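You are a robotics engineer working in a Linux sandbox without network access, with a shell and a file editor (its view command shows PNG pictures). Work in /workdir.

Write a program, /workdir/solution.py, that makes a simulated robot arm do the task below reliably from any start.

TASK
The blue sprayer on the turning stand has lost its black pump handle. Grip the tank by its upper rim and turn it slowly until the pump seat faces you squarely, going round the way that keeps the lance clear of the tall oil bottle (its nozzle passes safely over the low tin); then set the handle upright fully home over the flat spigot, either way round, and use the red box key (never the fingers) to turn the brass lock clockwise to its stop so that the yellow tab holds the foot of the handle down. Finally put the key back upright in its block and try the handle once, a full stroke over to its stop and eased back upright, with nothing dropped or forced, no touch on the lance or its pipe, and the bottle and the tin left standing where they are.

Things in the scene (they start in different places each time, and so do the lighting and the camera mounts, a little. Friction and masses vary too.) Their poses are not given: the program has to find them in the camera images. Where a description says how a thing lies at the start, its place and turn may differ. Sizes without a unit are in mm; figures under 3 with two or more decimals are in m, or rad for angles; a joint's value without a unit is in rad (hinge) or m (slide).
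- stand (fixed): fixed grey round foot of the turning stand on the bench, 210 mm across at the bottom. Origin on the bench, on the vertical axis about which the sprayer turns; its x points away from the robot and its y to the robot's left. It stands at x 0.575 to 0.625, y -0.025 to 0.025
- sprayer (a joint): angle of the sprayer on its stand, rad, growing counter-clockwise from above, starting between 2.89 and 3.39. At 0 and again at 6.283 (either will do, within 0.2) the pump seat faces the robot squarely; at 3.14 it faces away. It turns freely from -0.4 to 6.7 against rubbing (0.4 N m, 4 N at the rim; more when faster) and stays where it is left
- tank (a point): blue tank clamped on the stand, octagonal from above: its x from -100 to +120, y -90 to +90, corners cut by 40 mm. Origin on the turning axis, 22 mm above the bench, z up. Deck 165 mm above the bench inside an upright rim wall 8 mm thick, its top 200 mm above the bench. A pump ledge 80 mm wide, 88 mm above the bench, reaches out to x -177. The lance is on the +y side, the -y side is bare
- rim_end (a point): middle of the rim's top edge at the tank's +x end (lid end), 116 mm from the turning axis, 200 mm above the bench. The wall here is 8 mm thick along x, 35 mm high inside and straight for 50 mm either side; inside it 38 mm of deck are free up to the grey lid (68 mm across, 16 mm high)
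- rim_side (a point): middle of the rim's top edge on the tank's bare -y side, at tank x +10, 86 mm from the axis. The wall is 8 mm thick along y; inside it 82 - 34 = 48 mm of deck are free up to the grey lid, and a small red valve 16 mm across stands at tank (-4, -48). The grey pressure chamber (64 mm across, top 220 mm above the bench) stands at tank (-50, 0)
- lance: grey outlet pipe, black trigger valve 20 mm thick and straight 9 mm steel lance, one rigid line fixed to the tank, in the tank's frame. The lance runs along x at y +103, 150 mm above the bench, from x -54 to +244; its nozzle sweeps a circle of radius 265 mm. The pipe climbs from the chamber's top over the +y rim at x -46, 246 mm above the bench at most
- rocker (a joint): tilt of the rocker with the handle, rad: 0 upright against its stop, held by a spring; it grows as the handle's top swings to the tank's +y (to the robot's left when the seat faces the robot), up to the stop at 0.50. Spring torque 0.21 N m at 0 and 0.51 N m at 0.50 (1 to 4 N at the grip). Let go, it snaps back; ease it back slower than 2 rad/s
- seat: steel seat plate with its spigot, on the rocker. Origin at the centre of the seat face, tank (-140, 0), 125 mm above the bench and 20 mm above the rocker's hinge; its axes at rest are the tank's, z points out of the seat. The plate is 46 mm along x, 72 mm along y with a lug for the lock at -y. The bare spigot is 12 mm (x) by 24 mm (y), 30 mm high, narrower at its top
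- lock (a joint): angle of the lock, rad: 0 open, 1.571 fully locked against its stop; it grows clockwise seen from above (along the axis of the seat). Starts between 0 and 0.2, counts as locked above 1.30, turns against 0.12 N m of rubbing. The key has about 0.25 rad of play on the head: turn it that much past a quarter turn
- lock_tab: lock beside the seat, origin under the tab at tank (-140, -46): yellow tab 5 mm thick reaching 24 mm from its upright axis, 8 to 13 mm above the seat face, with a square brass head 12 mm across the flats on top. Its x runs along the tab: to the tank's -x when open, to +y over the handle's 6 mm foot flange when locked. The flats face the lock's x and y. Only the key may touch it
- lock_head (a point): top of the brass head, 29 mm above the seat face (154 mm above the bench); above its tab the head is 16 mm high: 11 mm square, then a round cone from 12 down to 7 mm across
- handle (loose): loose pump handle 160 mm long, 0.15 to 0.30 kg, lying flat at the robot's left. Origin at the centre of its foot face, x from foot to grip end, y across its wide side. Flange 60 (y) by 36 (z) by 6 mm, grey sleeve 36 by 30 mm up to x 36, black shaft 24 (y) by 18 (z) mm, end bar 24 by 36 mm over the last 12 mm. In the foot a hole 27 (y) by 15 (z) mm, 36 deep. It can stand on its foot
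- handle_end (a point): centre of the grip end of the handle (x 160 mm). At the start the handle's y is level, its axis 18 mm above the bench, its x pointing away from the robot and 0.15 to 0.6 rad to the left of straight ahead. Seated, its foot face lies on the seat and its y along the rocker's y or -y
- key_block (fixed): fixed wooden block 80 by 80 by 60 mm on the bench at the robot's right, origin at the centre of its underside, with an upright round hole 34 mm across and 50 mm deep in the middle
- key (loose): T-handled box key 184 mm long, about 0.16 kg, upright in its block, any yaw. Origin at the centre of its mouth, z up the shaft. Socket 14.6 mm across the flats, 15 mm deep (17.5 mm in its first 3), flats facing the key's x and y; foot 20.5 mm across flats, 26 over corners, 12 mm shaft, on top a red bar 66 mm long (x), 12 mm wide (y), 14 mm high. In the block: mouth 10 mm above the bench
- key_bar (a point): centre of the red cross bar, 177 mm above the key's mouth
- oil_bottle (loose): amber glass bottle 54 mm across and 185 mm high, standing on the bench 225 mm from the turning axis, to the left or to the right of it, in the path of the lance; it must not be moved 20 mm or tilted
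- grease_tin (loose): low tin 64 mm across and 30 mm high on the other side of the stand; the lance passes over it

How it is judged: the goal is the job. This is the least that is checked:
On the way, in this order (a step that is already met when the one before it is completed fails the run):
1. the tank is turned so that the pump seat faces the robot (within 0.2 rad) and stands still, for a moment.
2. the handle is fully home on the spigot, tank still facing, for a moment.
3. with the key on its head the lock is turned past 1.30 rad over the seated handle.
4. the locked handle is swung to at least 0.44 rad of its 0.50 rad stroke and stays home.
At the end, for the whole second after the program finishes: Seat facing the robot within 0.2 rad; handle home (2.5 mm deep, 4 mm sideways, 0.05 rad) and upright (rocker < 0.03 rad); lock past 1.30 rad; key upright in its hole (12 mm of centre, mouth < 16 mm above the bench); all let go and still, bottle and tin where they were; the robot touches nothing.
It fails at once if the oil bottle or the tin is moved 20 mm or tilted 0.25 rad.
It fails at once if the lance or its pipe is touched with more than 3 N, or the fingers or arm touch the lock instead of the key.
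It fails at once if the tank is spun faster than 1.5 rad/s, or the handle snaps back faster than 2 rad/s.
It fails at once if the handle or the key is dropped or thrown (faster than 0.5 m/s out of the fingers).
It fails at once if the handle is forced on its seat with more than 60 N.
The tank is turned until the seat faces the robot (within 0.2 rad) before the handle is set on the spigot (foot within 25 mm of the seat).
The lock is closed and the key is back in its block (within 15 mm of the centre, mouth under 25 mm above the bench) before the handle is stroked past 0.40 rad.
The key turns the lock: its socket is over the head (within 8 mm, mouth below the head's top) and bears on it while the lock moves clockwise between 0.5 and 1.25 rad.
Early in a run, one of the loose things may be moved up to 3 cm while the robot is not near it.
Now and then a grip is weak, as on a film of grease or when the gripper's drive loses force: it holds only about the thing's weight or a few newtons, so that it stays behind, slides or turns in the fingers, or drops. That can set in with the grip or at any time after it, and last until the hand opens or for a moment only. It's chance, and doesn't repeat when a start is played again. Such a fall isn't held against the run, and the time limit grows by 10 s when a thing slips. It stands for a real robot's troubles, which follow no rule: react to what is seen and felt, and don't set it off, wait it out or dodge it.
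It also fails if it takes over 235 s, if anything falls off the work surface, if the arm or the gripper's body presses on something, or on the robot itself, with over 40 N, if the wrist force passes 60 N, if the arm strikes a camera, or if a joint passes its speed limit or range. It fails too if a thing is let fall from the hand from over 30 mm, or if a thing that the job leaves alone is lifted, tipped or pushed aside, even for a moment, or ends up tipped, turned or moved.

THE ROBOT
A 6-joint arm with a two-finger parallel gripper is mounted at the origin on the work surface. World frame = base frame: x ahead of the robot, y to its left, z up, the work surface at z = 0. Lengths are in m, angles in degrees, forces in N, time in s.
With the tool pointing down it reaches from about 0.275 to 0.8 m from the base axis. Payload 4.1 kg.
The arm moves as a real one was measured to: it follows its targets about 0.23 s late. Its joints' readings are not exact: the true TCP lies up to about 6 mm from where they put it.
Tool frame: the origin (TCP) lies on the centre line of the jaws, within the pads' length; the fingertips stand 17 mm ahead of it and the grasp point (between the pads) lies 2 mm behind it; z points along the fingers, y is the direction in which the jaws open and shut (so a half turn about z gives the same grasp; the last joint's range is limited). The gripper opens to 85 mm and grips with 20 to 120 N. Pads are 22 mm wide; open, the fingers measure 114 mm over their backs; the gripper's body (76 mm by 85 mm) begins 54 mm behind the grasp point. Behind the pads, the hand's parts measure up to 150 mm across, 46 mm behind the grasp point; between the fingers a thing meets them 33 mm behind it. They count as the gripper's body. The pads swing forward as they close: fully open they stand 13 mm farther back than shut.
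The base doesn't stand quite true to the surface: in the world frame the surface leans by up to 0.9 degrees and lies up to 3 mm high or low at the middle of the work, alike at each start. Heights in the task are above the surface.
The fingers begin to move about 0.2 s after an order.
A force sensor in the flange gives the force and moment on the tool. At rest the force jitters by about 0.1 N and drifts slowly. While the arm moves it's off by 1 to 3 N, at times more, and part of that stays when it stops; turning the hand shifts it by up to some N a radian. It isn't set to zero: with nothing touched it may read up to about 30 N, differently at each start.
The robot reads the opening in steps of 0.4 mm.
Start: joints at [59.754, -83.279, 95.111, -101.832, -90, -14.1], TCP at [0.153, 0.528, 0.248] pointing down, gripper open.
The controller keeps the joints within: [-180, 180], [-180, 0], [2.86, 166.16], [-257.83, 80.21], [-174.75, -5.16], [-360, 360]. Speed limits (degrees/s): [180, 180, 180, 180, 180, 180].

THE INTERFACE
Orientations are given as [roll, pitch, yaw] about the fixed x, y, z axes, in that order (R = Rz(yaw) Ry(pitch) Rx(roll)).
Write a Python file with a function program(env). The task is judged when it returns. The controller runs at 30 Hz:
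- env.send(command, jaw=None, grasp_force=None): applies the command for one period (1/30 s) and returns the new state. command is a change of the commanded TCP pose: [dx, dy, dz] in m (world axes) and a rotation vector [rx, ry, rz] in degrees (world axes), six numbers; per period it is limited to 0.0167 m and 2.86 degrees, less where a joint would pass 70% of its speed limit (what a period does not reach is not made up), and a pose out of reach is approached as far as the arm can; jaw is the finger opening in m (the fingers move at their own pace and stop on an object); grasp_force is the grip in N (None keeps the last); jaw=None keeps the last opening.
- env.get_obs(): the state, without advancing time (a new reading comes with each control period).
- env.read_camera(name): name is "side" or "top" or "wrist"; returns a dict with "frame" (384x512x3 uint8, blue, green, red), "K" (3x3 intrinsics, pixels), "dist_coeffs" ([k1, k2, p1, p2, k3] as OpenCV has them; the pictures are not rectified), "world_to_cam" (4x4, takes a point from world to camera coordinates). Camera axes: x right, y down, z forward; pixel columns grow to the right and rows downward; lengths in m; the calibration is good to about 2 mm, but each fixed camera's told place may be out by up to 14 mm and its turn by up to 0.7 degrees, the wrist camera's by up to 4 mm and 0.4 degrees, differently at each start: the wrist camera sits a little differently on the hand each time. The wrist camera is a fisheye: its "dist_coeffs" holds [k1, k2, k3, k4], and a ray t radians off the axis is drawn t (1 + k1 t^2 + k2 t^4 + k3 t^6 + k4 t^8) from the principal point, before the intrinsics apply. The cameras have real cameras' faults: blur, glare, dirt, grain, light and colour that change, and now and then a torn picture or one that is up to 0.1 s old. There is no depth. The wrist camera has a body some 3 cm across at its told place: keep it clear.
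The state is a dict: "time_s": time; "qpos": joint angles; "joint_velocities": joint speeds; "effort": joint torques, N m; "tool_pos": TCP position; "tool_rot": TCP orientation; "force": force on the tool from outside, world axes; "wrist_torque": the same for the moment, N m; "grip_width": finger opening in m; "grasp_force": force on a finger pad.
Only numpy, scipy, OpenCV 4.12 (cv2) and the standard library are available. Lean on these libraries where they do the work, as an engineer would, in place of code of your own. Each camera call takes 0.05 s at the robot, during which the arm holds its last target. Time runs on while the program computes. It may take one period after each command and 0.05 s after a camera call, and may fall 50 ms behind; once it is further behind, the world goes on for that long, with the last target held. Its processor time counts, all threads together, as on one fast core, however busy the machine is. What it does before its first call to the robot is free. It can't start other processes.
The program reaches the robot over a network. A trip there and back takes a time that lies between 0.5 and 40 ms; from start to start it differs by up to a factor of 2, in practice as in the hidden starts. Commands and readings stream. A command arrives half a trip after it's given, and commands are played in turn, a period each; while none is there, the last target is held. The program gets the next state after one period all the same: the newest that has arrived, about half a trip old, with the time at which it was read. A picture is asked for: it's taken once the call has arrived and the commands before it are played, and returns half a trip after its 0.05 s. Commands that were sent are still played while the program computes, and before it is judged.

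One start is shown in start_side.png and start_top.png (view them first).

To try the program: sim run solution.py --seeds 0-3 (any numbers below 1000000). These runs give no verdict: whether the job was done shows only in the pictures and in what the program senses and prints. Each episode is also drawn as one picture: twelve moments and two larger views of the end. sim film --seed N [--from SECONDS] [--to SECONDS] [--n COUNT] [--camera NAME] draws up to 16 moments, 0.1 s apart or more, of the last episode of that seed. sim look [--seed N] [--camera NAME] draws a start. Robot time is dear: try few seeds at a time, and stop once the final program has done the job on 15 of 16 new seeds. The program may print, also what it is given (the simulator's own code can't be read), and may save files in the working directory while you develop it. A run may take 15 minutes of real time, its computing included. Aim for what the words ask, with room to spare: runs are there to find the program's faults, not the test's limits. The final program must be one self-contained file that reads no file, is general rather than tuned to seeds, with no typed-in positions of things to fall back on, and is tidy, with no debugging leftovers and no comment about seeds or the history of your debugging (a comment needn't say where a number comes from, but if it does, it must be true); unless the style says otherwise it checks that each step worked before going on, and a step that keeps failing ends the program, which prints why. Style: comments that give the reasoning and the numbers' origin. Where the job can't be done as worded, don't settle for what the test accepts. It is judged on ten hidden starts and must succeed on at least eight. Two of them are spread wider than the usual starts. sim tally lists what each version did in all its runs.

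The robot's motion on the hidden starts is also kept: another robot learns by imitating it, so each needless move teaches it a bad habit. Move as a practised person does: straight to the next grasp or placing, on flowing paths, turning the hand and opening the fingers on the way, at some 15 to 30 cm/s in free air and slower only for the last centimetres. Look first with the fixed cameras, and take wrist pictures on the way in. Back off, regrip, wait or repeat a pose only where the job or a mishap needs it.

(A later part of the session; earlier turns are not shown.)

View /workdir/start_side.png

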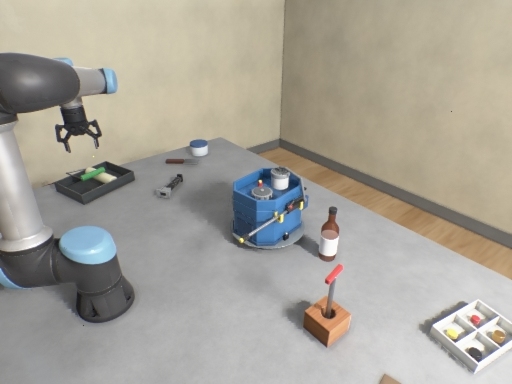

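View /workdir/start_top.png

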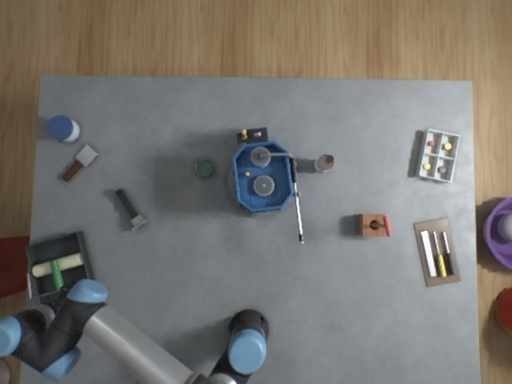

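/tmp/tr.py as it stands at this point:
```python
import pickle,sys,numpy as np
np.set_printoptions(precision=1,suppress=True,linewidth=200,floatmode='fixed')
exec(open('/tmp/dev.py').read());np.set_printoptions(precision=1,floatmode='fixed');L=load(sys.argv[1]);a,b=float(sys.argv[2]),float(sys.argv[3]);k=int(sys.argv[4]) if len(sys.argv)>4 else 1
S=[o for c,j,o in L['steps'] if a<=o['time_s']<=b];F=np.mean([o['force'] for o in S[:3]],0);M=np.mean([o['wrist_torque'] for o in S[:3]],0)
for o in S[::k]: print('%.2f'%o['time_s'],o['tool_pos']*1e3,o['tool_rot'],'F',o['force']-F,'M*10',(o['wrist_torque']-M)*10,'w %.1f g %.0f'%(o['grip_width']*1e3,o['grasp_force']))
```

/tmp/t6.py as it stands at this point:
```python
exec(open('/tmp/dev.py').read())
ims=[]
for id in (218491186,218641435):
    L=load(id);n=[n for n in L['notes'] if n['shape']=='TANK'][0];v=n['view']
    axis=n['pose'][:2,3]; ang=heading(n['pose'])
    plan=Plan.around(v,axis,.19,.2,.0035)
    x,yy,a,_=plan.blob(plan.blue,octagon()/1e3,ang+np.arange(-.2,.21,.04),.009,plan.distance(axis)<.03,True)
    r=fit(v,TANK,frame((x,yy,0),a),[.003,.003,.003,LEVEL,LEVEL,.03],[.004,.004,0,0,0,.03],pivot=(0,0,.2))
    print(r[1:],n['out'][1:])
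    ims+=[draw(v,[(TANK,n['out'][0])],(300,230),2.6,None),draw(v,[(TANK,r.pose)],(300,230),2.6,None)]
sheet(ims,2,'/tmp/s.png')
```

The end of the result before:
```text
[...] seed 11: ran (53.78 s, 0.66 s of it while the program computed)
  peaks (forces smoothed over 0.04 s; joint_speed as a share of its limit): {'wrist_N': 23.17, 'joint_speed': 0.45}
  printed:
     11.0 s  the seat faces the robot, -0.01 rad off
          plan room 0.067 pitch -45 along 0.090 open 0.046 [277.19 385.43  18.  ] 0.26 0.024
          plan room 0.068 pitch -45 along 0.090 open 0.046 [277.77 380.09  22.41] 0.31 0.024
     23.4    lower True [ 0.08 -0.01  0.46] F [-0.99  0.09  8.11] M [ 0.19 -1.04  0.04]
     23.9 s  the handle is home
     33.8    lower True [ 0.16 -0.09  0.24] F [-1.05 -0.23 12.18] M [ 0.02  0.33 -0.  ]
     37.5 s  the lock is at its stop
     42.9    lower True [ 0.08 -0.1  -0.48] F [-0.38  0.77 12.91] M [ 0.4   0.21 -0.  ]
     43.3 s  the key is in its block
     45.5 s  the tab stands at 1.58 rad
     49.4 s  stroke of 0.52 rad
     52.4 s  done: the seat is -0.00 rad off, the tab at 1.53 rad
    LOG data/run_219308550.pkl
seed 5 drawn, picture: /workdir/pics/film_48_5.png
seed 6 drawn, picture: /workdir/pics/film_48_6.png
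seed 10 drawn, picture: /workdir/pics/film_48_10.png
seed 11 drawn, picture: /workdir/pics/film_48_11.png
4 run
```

```bash
cd /workdir && cat > parts/inject.py <<'E'
_F = dict(t=None, n=0)
_grip = Arm.grip
def grip(s, squeeze, width, fixed=False):
    _grip(s, squeeze, width, fixed)
    if abs(width - FAULT[0]) < 1e-4 and fixed == FAULT[2] and _F['t'] is None: _F['t'] = s.obs['time_s'] + FAULT[1]; _F['w'] = s.width
Arm.grip = grip
_send = _Spy.send
def send(s, c, jaw=None, grasp_force=None):
    t = s.e.get_obs()['time_s']
    on = _F['t'] is not None and _F['t'] < t < _F['t'] + FAULT[3]
    if on and not _F['n']: _F['n'] = 1; print('%5.1f INJECT' % t, s.e.get_obs()['tool_pos'] * 1e3)
    o = _send(s, c, _F['w'] + FAULT[4] if on and not jaw else jaw, grasp_force)
    if FAULT[5] and _F['t'] is not None and _F['t'] < t < _F['t'] + FAULT[3] + .3 and not jaw: o = dict(o, grip_width=min(o['grip_width'], _F['w']))
    return o
_Spy.send = send
E
cat > inj.sh <<'E'
# usage: inj.sh name seed "FAULT tuple"
cd /workdir; (cat dev.py; echo "FAULT=$3"; cat parts/inject.py) > dev_$1.py; sim run dev_$1.py --seeds $2 > /tmp/out_$1.txt 2>&1
E
python3 /tmp/tr.py 219323072 14.5 23 6 | cut -c1-60
sh inj.sh a 20 "(.024,.6,False,.45,.016,1)" & sh inj.sh b 21 "(.024,1.3,False,.45,.016,1)" & sh inj.sh c 22 "(.012,1.7,False,.45,.012,1)" & sh inj.sh d 23 "(.012,.5,False,.45,.012,1)" & wait; cat /tmp/out_[abcd].txt
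```

```text
14.52 [480.2 385.3  68.8] [ 180.0  -45.0 -173.4] F [-0.3  0.
14.72 [480.1 386.3  50.6] [ 180.0  -45.0 -173.1] F [ 0.3  0.
14.92 [480.1 386.4  38.7] [ 180.0  -45.0 -173.1] F [ 0.4 -0.
15.12 [480.1 386.3  32.5] [ 180.0  -45.0 -173.1] F [-0.4  0.
15.32 [480.1 386.3  30.9] [ 180.0  -45.0 -173.1] F [-0.2  0.
15.52 [480.1 386.3  30.8] [ 180.0  -45.0 -173.1] F [-0.5  0.
15.72 [480.2 386.4  31.0] [ 180.0  -45.0 -173.1] F [0.5 0.1 
15.92 [480.0 386.4  31.2] [ 180.0  -45.0 -173.1] F [-0.3 -0.
16.12 [476.6 385.8  40.8] [ 180.0  -45.1 -173.1] F [ 0.7 -0.
16.32 [464.6 384.5  78.6] [ 180.0  -45.0 -173.1] F [ 0.7 -0.
16.52 [448.8 379.4 127.0] [ 180.0  -43.7 -173.2] F [ 0.1  0.
16.72 [435.2 359.5 161.2] [ 180.0  -36.5 -173.8] F [-0.7  0.
16.92 [423.3 328.0 182.8] [ 180.0  -24.7 -174.8] F [-2.8 -1.
17.12 [411.6 294.7 202.1] [ 180.0  -12.2 -175.9] F [-4.6 -1.
17.32 [400.1 261.4 221.2] [ 179.9    0.3 -177.0] F [-8.3 -1.
17.52 [388.6 228.0 240.4] [ 179.9   12.9 -178.1] F [-8.9 -1.
17.72 [377.4 194.6 259.5] [ 179.8   25.4 -179.3] F [-10.3  -
17.92 [367.0 161.6 277.3] [179.6  37.1 179.4] F [-11.9  -1.1
18.12 [364.2 131.5 285.2] [179.6  43.6 178.7] F [-13.0   0.1
18.32 [370.4 104.7 283.6] [179.9  44.7 178.8] F [-14.0   0.2
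18.52 [378.0  79.8 280.5] [180.0  44.8 178.8] F [-12.0  -1.5
18.72 [382.2  65.7 278.9] [180.0  44.9 178.8] F [-12.5  -0.5
18.92 [382.9  63.2 278.7] [180.0  44.9 178.8] F [-12.6  -0.3
19.59 [382.9  63.1 278.6] [180.0  45.0 178.8] F [-12.7  -0.0
19.79 [383.7  63.1 272.7] [180.0  45.3 179.0] F [-12.2   0.2
19.99 [385.0  63.1 259.2] [179.9  45.8 179.3] F [-12.5  -1.2
20.19 [385.1  63.2 252.8] [179.9  46.0 179.4] F [-12.7  -0.5
20.39 [385.2  63.2 251.4] [179.9  46.0 179.4] F [-12.7  -0.6
20.59 [385.1  63.2 249.1] [179.9  46.0 179.4] F [-12.3  -0.5
20.79 [385.1  63.2 246.7] [179.9  46.0 179.4] F [-12.9  -0.7
20.99 [385.1  63.2 244.4] [179.9  46.0 179.4] F [-12.9  -0.9
21.19 [385.1  63.2 241.9] [179.9  46.0 179.4] F [-12.5  -0.9
21.39 [385.1  63.2 239.6] [179.9  46.0 179.4] F [-12.0  -0.2
21.59 [385.1  63.2 237.1] [179.9  46.0 179.4] F [-12.7  -0.7
21.79 [385.2  63.2 233.7] [179.9  46.0 179.4] F [-12.2  -0.3
21.99 [385.1  63.2 228.0] [179.9  46.0 179.4] F [-12.9  -0.8
22.19 [385.1  63.2 223.1] [179.9  46.0 179.4] F [-12.6  -0.4
22.39 [385.1  63.2 220.9] [179.9  46.0 179.4] F [-12.5  -0.4
22.59 [385.1  63.2 219.0] [179.9  46.0 179.4] F [-13.2  -0.6
22.79 [385.5  63.2 218.6] [180.0  46.2 179.5] F [-15.4   0.3
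seed 20: ran (64.29 s, 1.29 s of it while the program computed)
  peaks (forces smoothed over 0.04 s; joint_speed as a share of its limit): {'wrist_N': 21.32, 'joint_speed': 0.49}
  printed:
     10.9 s  the seat faces the robot, +0.00 rad off
          plan room 0.065 pitch -45 along 0.090 open 0.046 [316.45 341.88  18.  ] 0.42 0.024
          plan room 0.065 pitch -45 along 0.090 open 0.046 [318.45 341.74  14.12] 0.41 0.024
    fitting the handle: the hand met something on its way; trying again
          plan room 0.065 pitch -45 along 0.090 open 0.046 [318.45 341.74  14.12] 0.41 0.024
          plan room 0.065 pitch -45 along 0.090 open 0.046 [317.87 341.44  22.39] 0.42 0.024
     19.2 INJECT [381.1  369.5   94.72]
    fitting the handle: it slipped out of the fingers; trying again
          plan room 0.061 pitch -45 along 0.090 open 0.046 [292.69 311.31  19.29] 0.33 0.024
          plan room 0.065 pitch -45 along 0.090 open 0.046 [288.57 311.11  21.92] 0.34 0.024
     34.0    lower True [0.13 0.03 1.52] F [0.38 0.85 6.21] M [ 0.18 -1.22  0.21]
     34.5 s  the handle is home
     44.1    lower True [ 0.06 -0.05  0.81] F [-0.31 -0.11 10.85] M [0.05 0.31 0.  ]
     47.8 s  the lock is at its stop
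     53.2    lower True [ 0.11 -0.19 -0.31] F [-0.75  1.33 14.86] M [0.5  0.29 0.  ]
     53.6 s  the key is in its block
     55.9 s  the tab stands at 1.53 rad
     59.8 s  stroke of 0.53 rad
     62.9 s  done: the seat is +0.00 rad off, the tab at 1.51 rad
    LOG data/run_219515433.pkl
seed 20 drawn, picture: /workdir/pics/film_51_20.png
1 run
seed 21: ran (16.18 s, 0.61 s of it while the program computed)
  peaks (forces smoothed over 0.04 s; joint_speed as a share of its limit): {'wrist_N': 6.91, 'joint_speed': 0.35}
  printed:
     11.2 s  the seat faces the robot, -0.00 rad off
          plan room -0.009 pitch -45 along 0.075 open 0.046 [508.19 252.43  18.  ] 0.26 0.024
    fitting the handle: there is no room to take it; trying again
          plan room -0.002 pitch -22 along 0.090 open 0.046 [1049.04  -23.42   18.51] 2.64 0.024
    Traceback (most recent call last):
      File "/workdir/dev_b.py", line 1482, in program
        try: _program(_Spy(env))
             ~~~~~~~~^^^^^^^^^^^
      File "/workdir/dev_b.py", line 1464, in program
        Job(env).run()
        ~~~~~~~~~~~~^^
      File "/workdir/dev_b.py", line 792, in run
        attempts("fitting the handle", self.fit_handle, self.recover_handle, 7)
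        ~~~~~~~~^^^^^^^^^^^^^^^^^^^^^^^^^^^^^^^^^^^^^^^^^^^^^^^^^^^^^^^^^^^^^^^
      File "/workdir/dev_b.py", line 708, in attempts
        return step()
      File "/workdir/dev_b.py", line 1097, in fit_handle
        self.take_lying(lambda: [self.seat @ UPRIGHT @ inv(self.lie.body)])
        ~~~~~~~~~~~~~~~^^^^^^^^^^^^^^^^^^^^^^^^^^^^^^^^^^^^^^^^^^^^^^^^^^^^
      File "/workdir/dev_b.py", line 997, in take_lying
        pose, _, _, arm.jaw = self.choose_grasp(places)
                              ~~~~~~~~~~~~~~~~~^^^^^^^^
      File "/workdir/dev_b.py", line 953, in choose_grasp
        relay = self.plan_grasp([self.free_spot @ self.lie.rest], (0, 20, -20, 40, -40), (0.09, 0.06, 0.125))
                                 ~~~~~~~~~~~~~~~^~~~~~~~~~~~~~~
    ValueError: matmul: Input operand 0 does not have enough dimensions (has 0, gufunc core with signature (n?,k),(k,m?)->(n?,m?) requires 1)
    
    LOG data/run_219399635.pkl
seed 21 drawn, picture: /workdir/pics/film_52_21.png
1 run
seed 22: stopped at 40.98 s: the force at the wrist passed 60 N (40.98 s, 0.87 s of it while the program computed)
  peaks (forces smoothed over 0.04 s; joint_speed as a share of its limit): {'wrist_N': 67.92, 'joint_speed': 0.48}
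  printed:
     11.1 s  the seat faces the robot, +0.01 rad off
          plan room 0.051 pitch -45 along 0.090 open 0.046 [419.29 374.18  18.  ] 0.18 0.024
          plan room 0.058 pitch -45 along 0.090 open 0.046 [414.01 372.37  22.14] 0.16 0.024
     21.7    lower True [ 0.1  -0.   23.68] F [-2.12  0.68  9.47] M [ 0.18 -1.2   0.09]
     24.1    lower True [-2.32  0.01  2.43] F [-1.16  0.69  7.37] M [ 0.08 -1.01  0.12]
     24.6 s  the handle is home
     30.6 INJECT [ 419.82 -212.03  366.87]
    locking the handle: it slipped out of the fingers; trying again
    locking the handle: it is not to be seen on the bench; trying again
    locking the handle: it is not to be seen on the bench; trying again
          plan room -0.010 pitch -46 along 0.115 open 0.034 [512.14  -5.29   9.33] 2.55 0.012
          plan room -0.006 pitch -41 along 0.125 open 0.034 [512.14  -5.29   9.33] 2.55 0.012
    LOG data/run_219468194.pkl
seed 22 drawn, picture: /workdir/pics/film_49_22.png
1 run
seed 23: ran (56.01 s, 1.09 s of it while the program computed)
  peaks (forces smoothed over 0.04 s; joint_speed as a share of its limit): {'wrist_N': 19.27, 'joint_speed': 0.46}
  printed:
     10.9 s  the seat faces the robot, -0.01 rad off
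          plan room 0.032 pitch -45 along 0.090 open 0.046 [469.79 294.15  18.  ] 0.50 0.024
          plan room 0.040 pitch -45 along 0.090 open 0.046 [458.57 294.12  22.38] 0.53 0.024
     22.6    lower True [ 0.11 -0.02  5.52] F [-1.06  1.22  8.08] M [ 0.02 -1.29  0.12]
     23.1 s  the handle is home
     28.0 INJECT [ 430.79 -386.31  195.15]
    locking the handle: it slipped out of the fingers; trying again
    locking the handle: it is not to be seen on the bench; trying again
    locking the handle: it is not to be seen on the bench; trying again
          plan room 0.024 pitch -23 along 0.095 open 0.034 [ 656.05 -402.77   10.57] 2.87 0.012
    locking the handle: it is not to be seen on the bench; trying again
    locking the handle: it is not to be seen on the bench; trying again
    locking the handle: it is not to be seen on the bench; trying again
          plan room 0.025 pitch -23 along 0.095 open 0.034 [ 656.3  -401.99   10.6 ] 2.87 0.012
    locking the handle: it is not to be seen on the bench; trying again
    Stopped: locking the handle keeps failing: it is not to be seen on the bench
    LOG data/run_219495519.pkl
seed 23 drawn, picture: /workdir/pics/film_50_23.png
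1 run
```

View /workdir/pics/film_52_21.png

View /workdir/pics/film_49_22.png

View /workdir/pics/film_50_23.png

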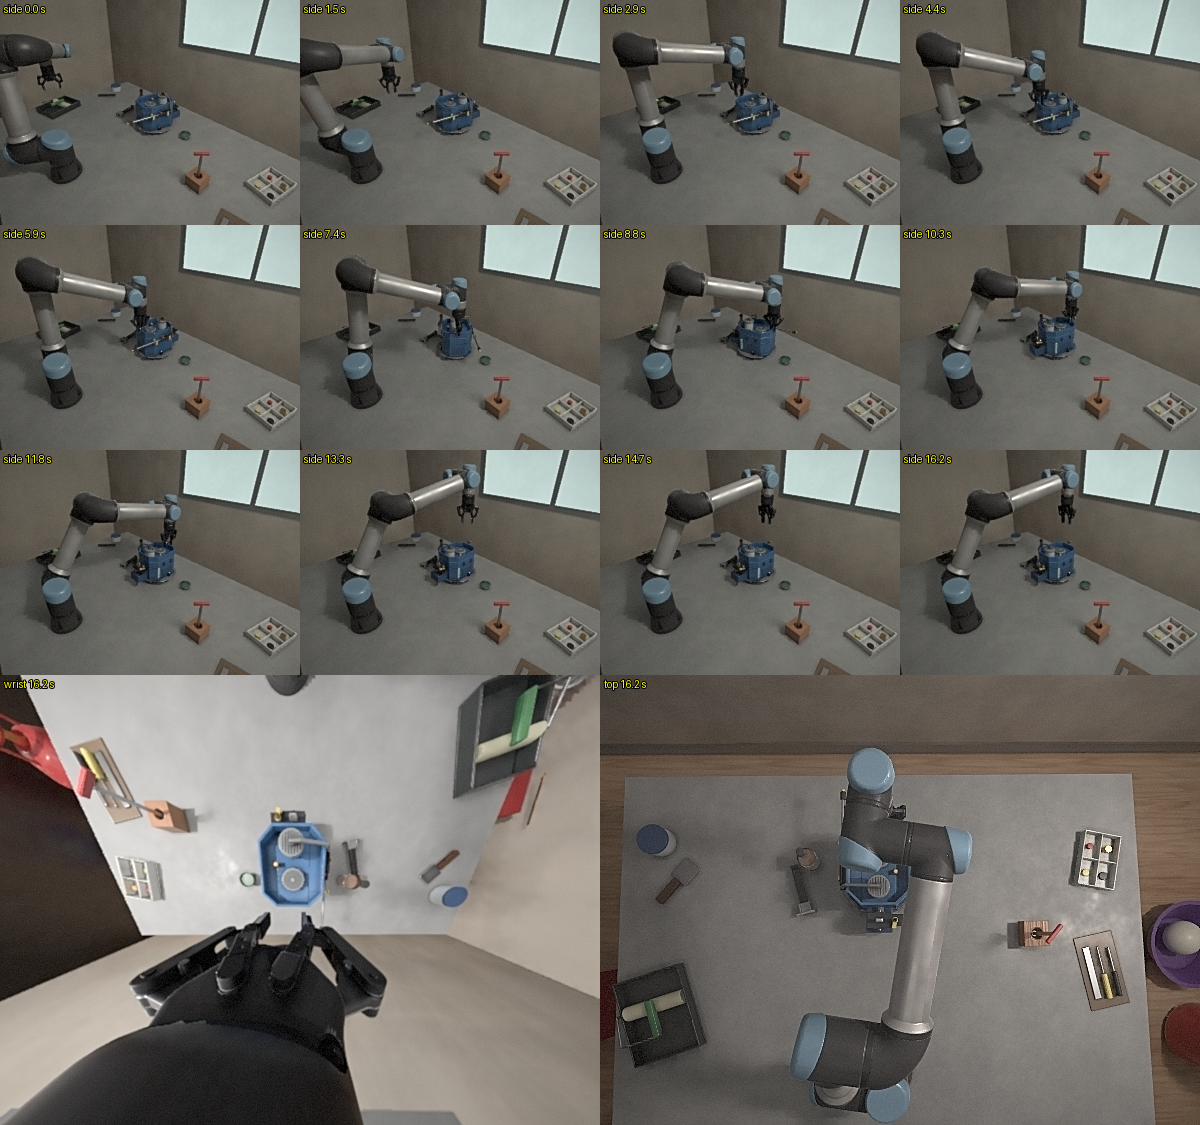

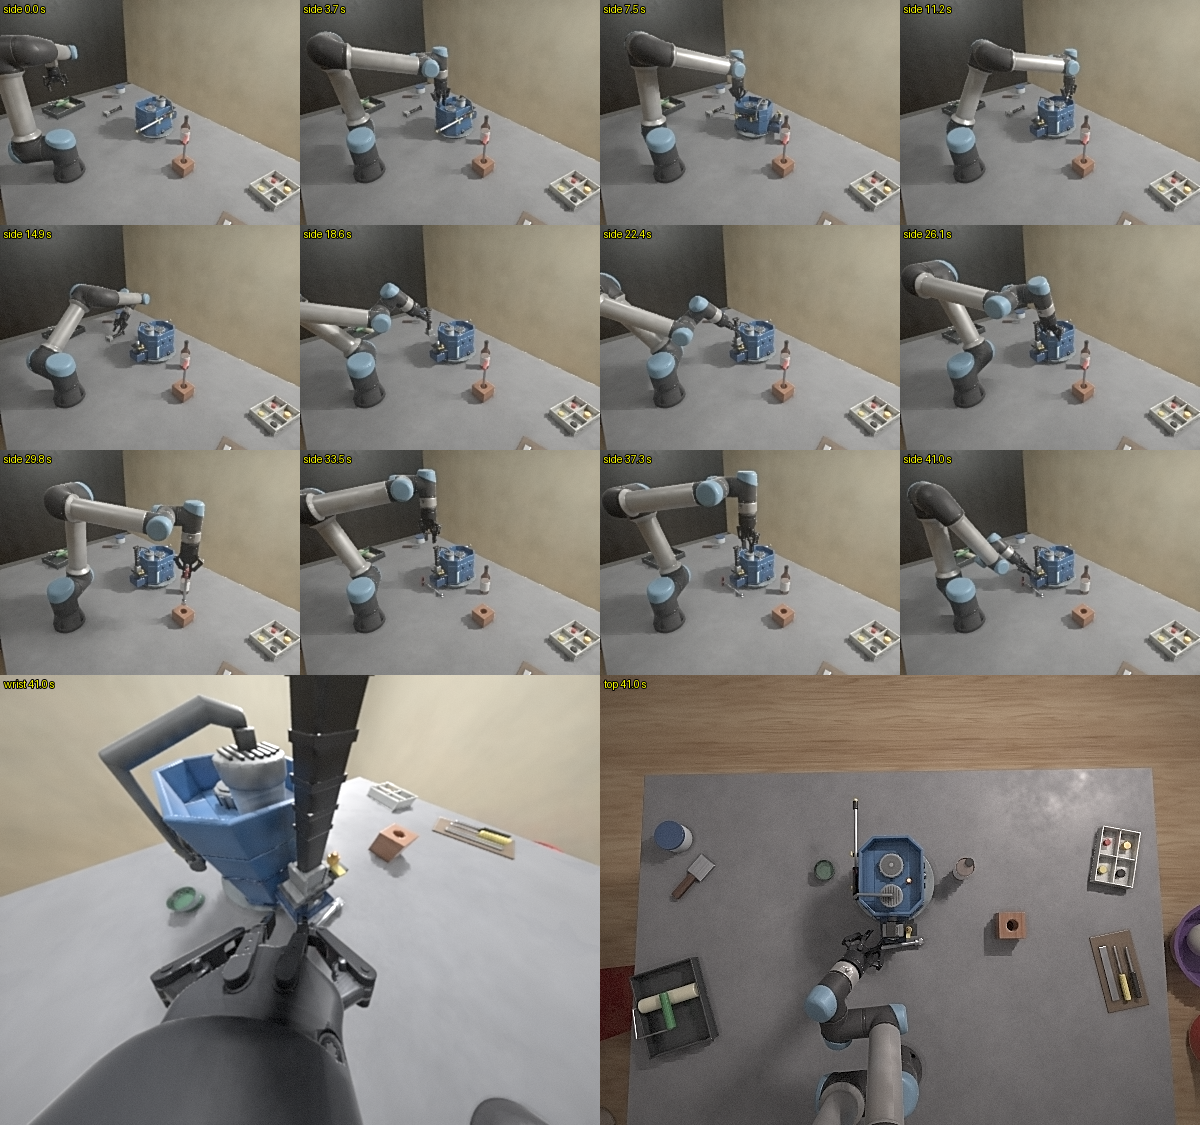

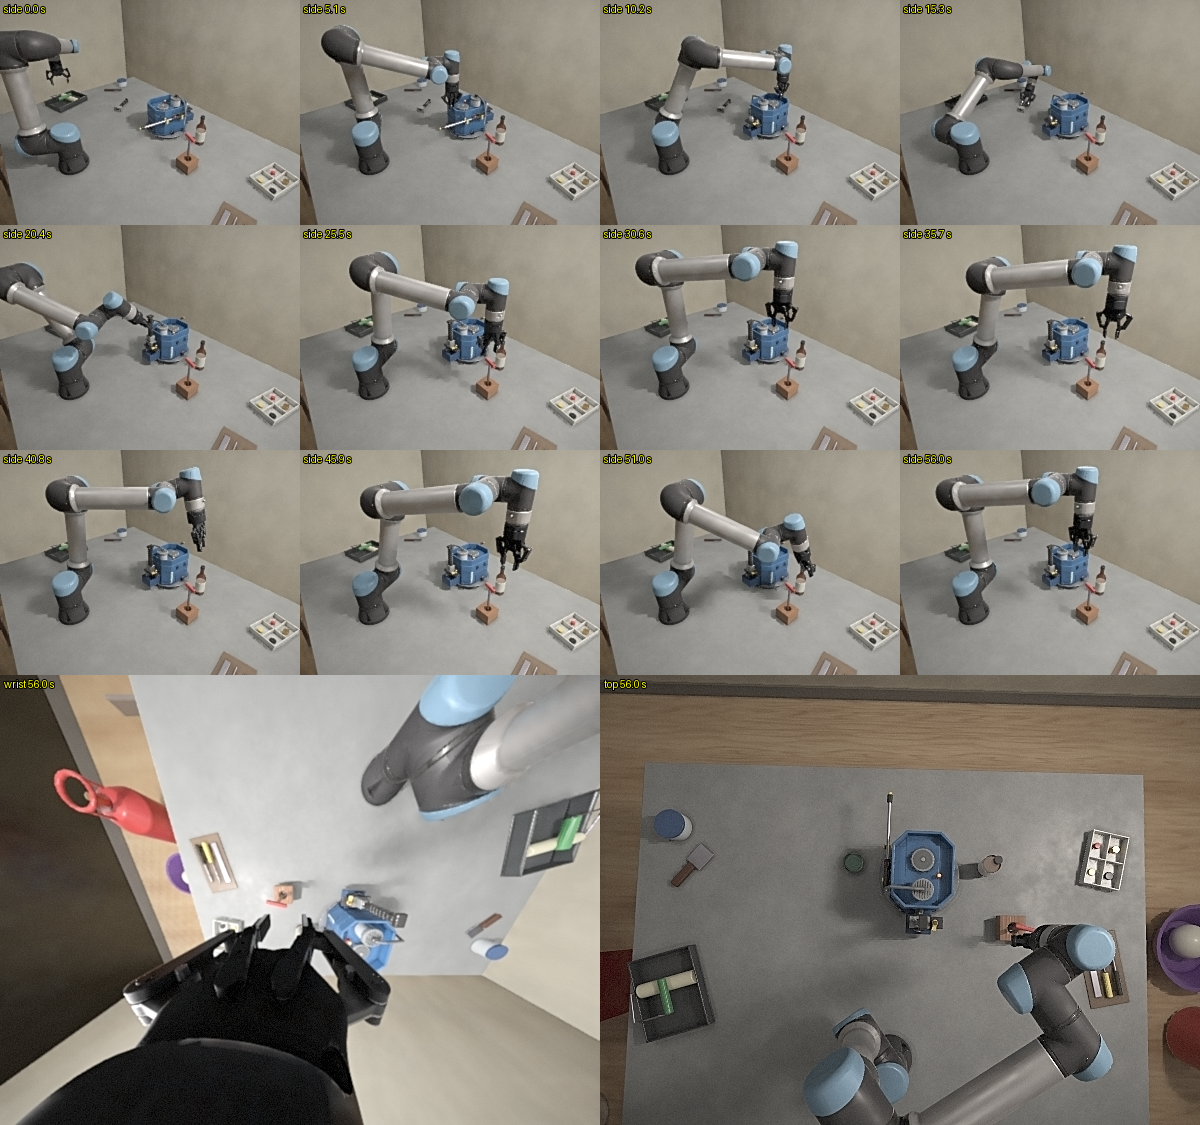

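```bash
cd /workdir && cat > /tmp/t10.py <<'E'
exec(open('/tmp/dev.py').read())
L=load(219468194)
ims=[cv2.resize(c['frame'],None,fx=1.5,fy=1.5,interpolation=cv2.INTER_CUBIC) for nm,c,o in L['shots'] if o['time_s']>30]
for n in L['notes']:
    if n['view'].obs['time_s']>30: print(n['shot'],n['view'].obs['tool_pos']*1e3,n['pose'][:3,3]*1e3,n['pose'][:3,2],n['out'][0][:3,3]*1e3,np.array(n['out'][1:]))
L=load(219515433)
for n in [n for n in L['notes'] if n['shape']=='HANDLE'][:2]:
    pr(n['pose']);pr(n['out'][0],n['out'][1:]); ims.append(draw(n['view'],[(HANDLE,n['out'][0])],(192,144),4))
L=load(219495519)
for n in L['notes'][:14]:
    print(n['shape'],end='');pr(n['out'][0],n['out'][1:])
sheet(ims,2,'/tmp/s.png')
E
python3 /tmp/t10.py
```

View /tmp/s.png

```text
9 [357.85 -46.8  370.02] [ 654.75 -117.58   10.  ] [-0.72 -0.7  -0.02] [ 682.21 -105.4    14.08] [0.38 0.23]
9 [357.85 -46.8  370.02] [ 400.42 -363.81   10.  ] [ 0.72  0.7  -0.02] [ 402.17 -385.06   12.73] [0.43 0.27]
10 [358.57  91.78 370.03] [501.   216.17  10.  ] [-0.72 -0.7  -0.02] [497.08 221.48   9.97] [0.15 0.12]
10 [358.57  91.78 370.03] [246.67 -30.06  10.  ] [ 0.72  0.7  -0.02] [245.07 -28.2    9.86] [0.17 0.13]
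11 [ 361.   -186.77  369.99] [522.73  10.96  10.  ] [-0.86  0.51 -0.02] [512.14  -5.29   9.33] [0.59 0.32]
11 [ 361.   -186.77  369.99] [217.44 190.16  10.  ] [ 0.86 -0.51 -0.02] [212.53 177.97   9.13] [0.3  0.19]
   [315.41 340.57  18.  ] [ 0.   0.  21.2] 0
   [318.45 341.74  14.12] [-0.04 -0.07 23.59] [0.9  0.43]
   [315.14 338.61  18.  ] [ 0.    0.   26.46] 0
   [317.87 341.44  22.39] [-0.1   0.06 24.13] [0.83 0.43]
PADS   [154.28 527.99 251.62] [180.    -0.    73.85] [0.93 0.58]
TANK   [583.51 -89.83   4.52] [  0.12   0.1  169.28] [0.82 0.39]
TANK   [583.24 -89.86   4.76] [  0.12   0.03 169.21] [0.83 0.39]
TANK   [583.53 -89.86   4.55] [  0.12   0.12 169.26] [0.81 0.4 ]
TANK   [583.21 -89.74   4.81] [  0.08   0.05 169.28] [0.83 0.39]
TANK   [583.86 -88.12   3.92] [ 0.41 -0.41 -0.82] [0.81 0.43]
HANDLE   [458.57 294.12  22.38] [ 0.03  0.01 30.52] [0.89 0.43]
HANDLE   [439.45 -86.89 190.77] [ -3.45 -88.93   2.38] [0.94 0.49]
HANDLE   [439.16 -86.9  190.88] [ -0.57 -88.57  -0.5 ] [0.94 0.49]
SEAT   [444.98 -85.99 126.92] [ 0.54  0.4  -0.3 ] [0.92 0.46]
HANDLE   [443.4  -86.29 129.59] [  4.43 -89.46  -4.7 ] [0.87 0.5 ]
HANDLE   [443.64 -86.34 129.39] [  2.78 -89.48  -3.05] [0.87 0.5 ]
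BLOCK   [ 430.6  -386.56    2.01] [0.11 0.02 0.33] [0.83 0.4 ]
KEY   [ 430.47 -386.6    11.46] [  -0.11   -0.1  -104.06] [0.94 0.46]
```

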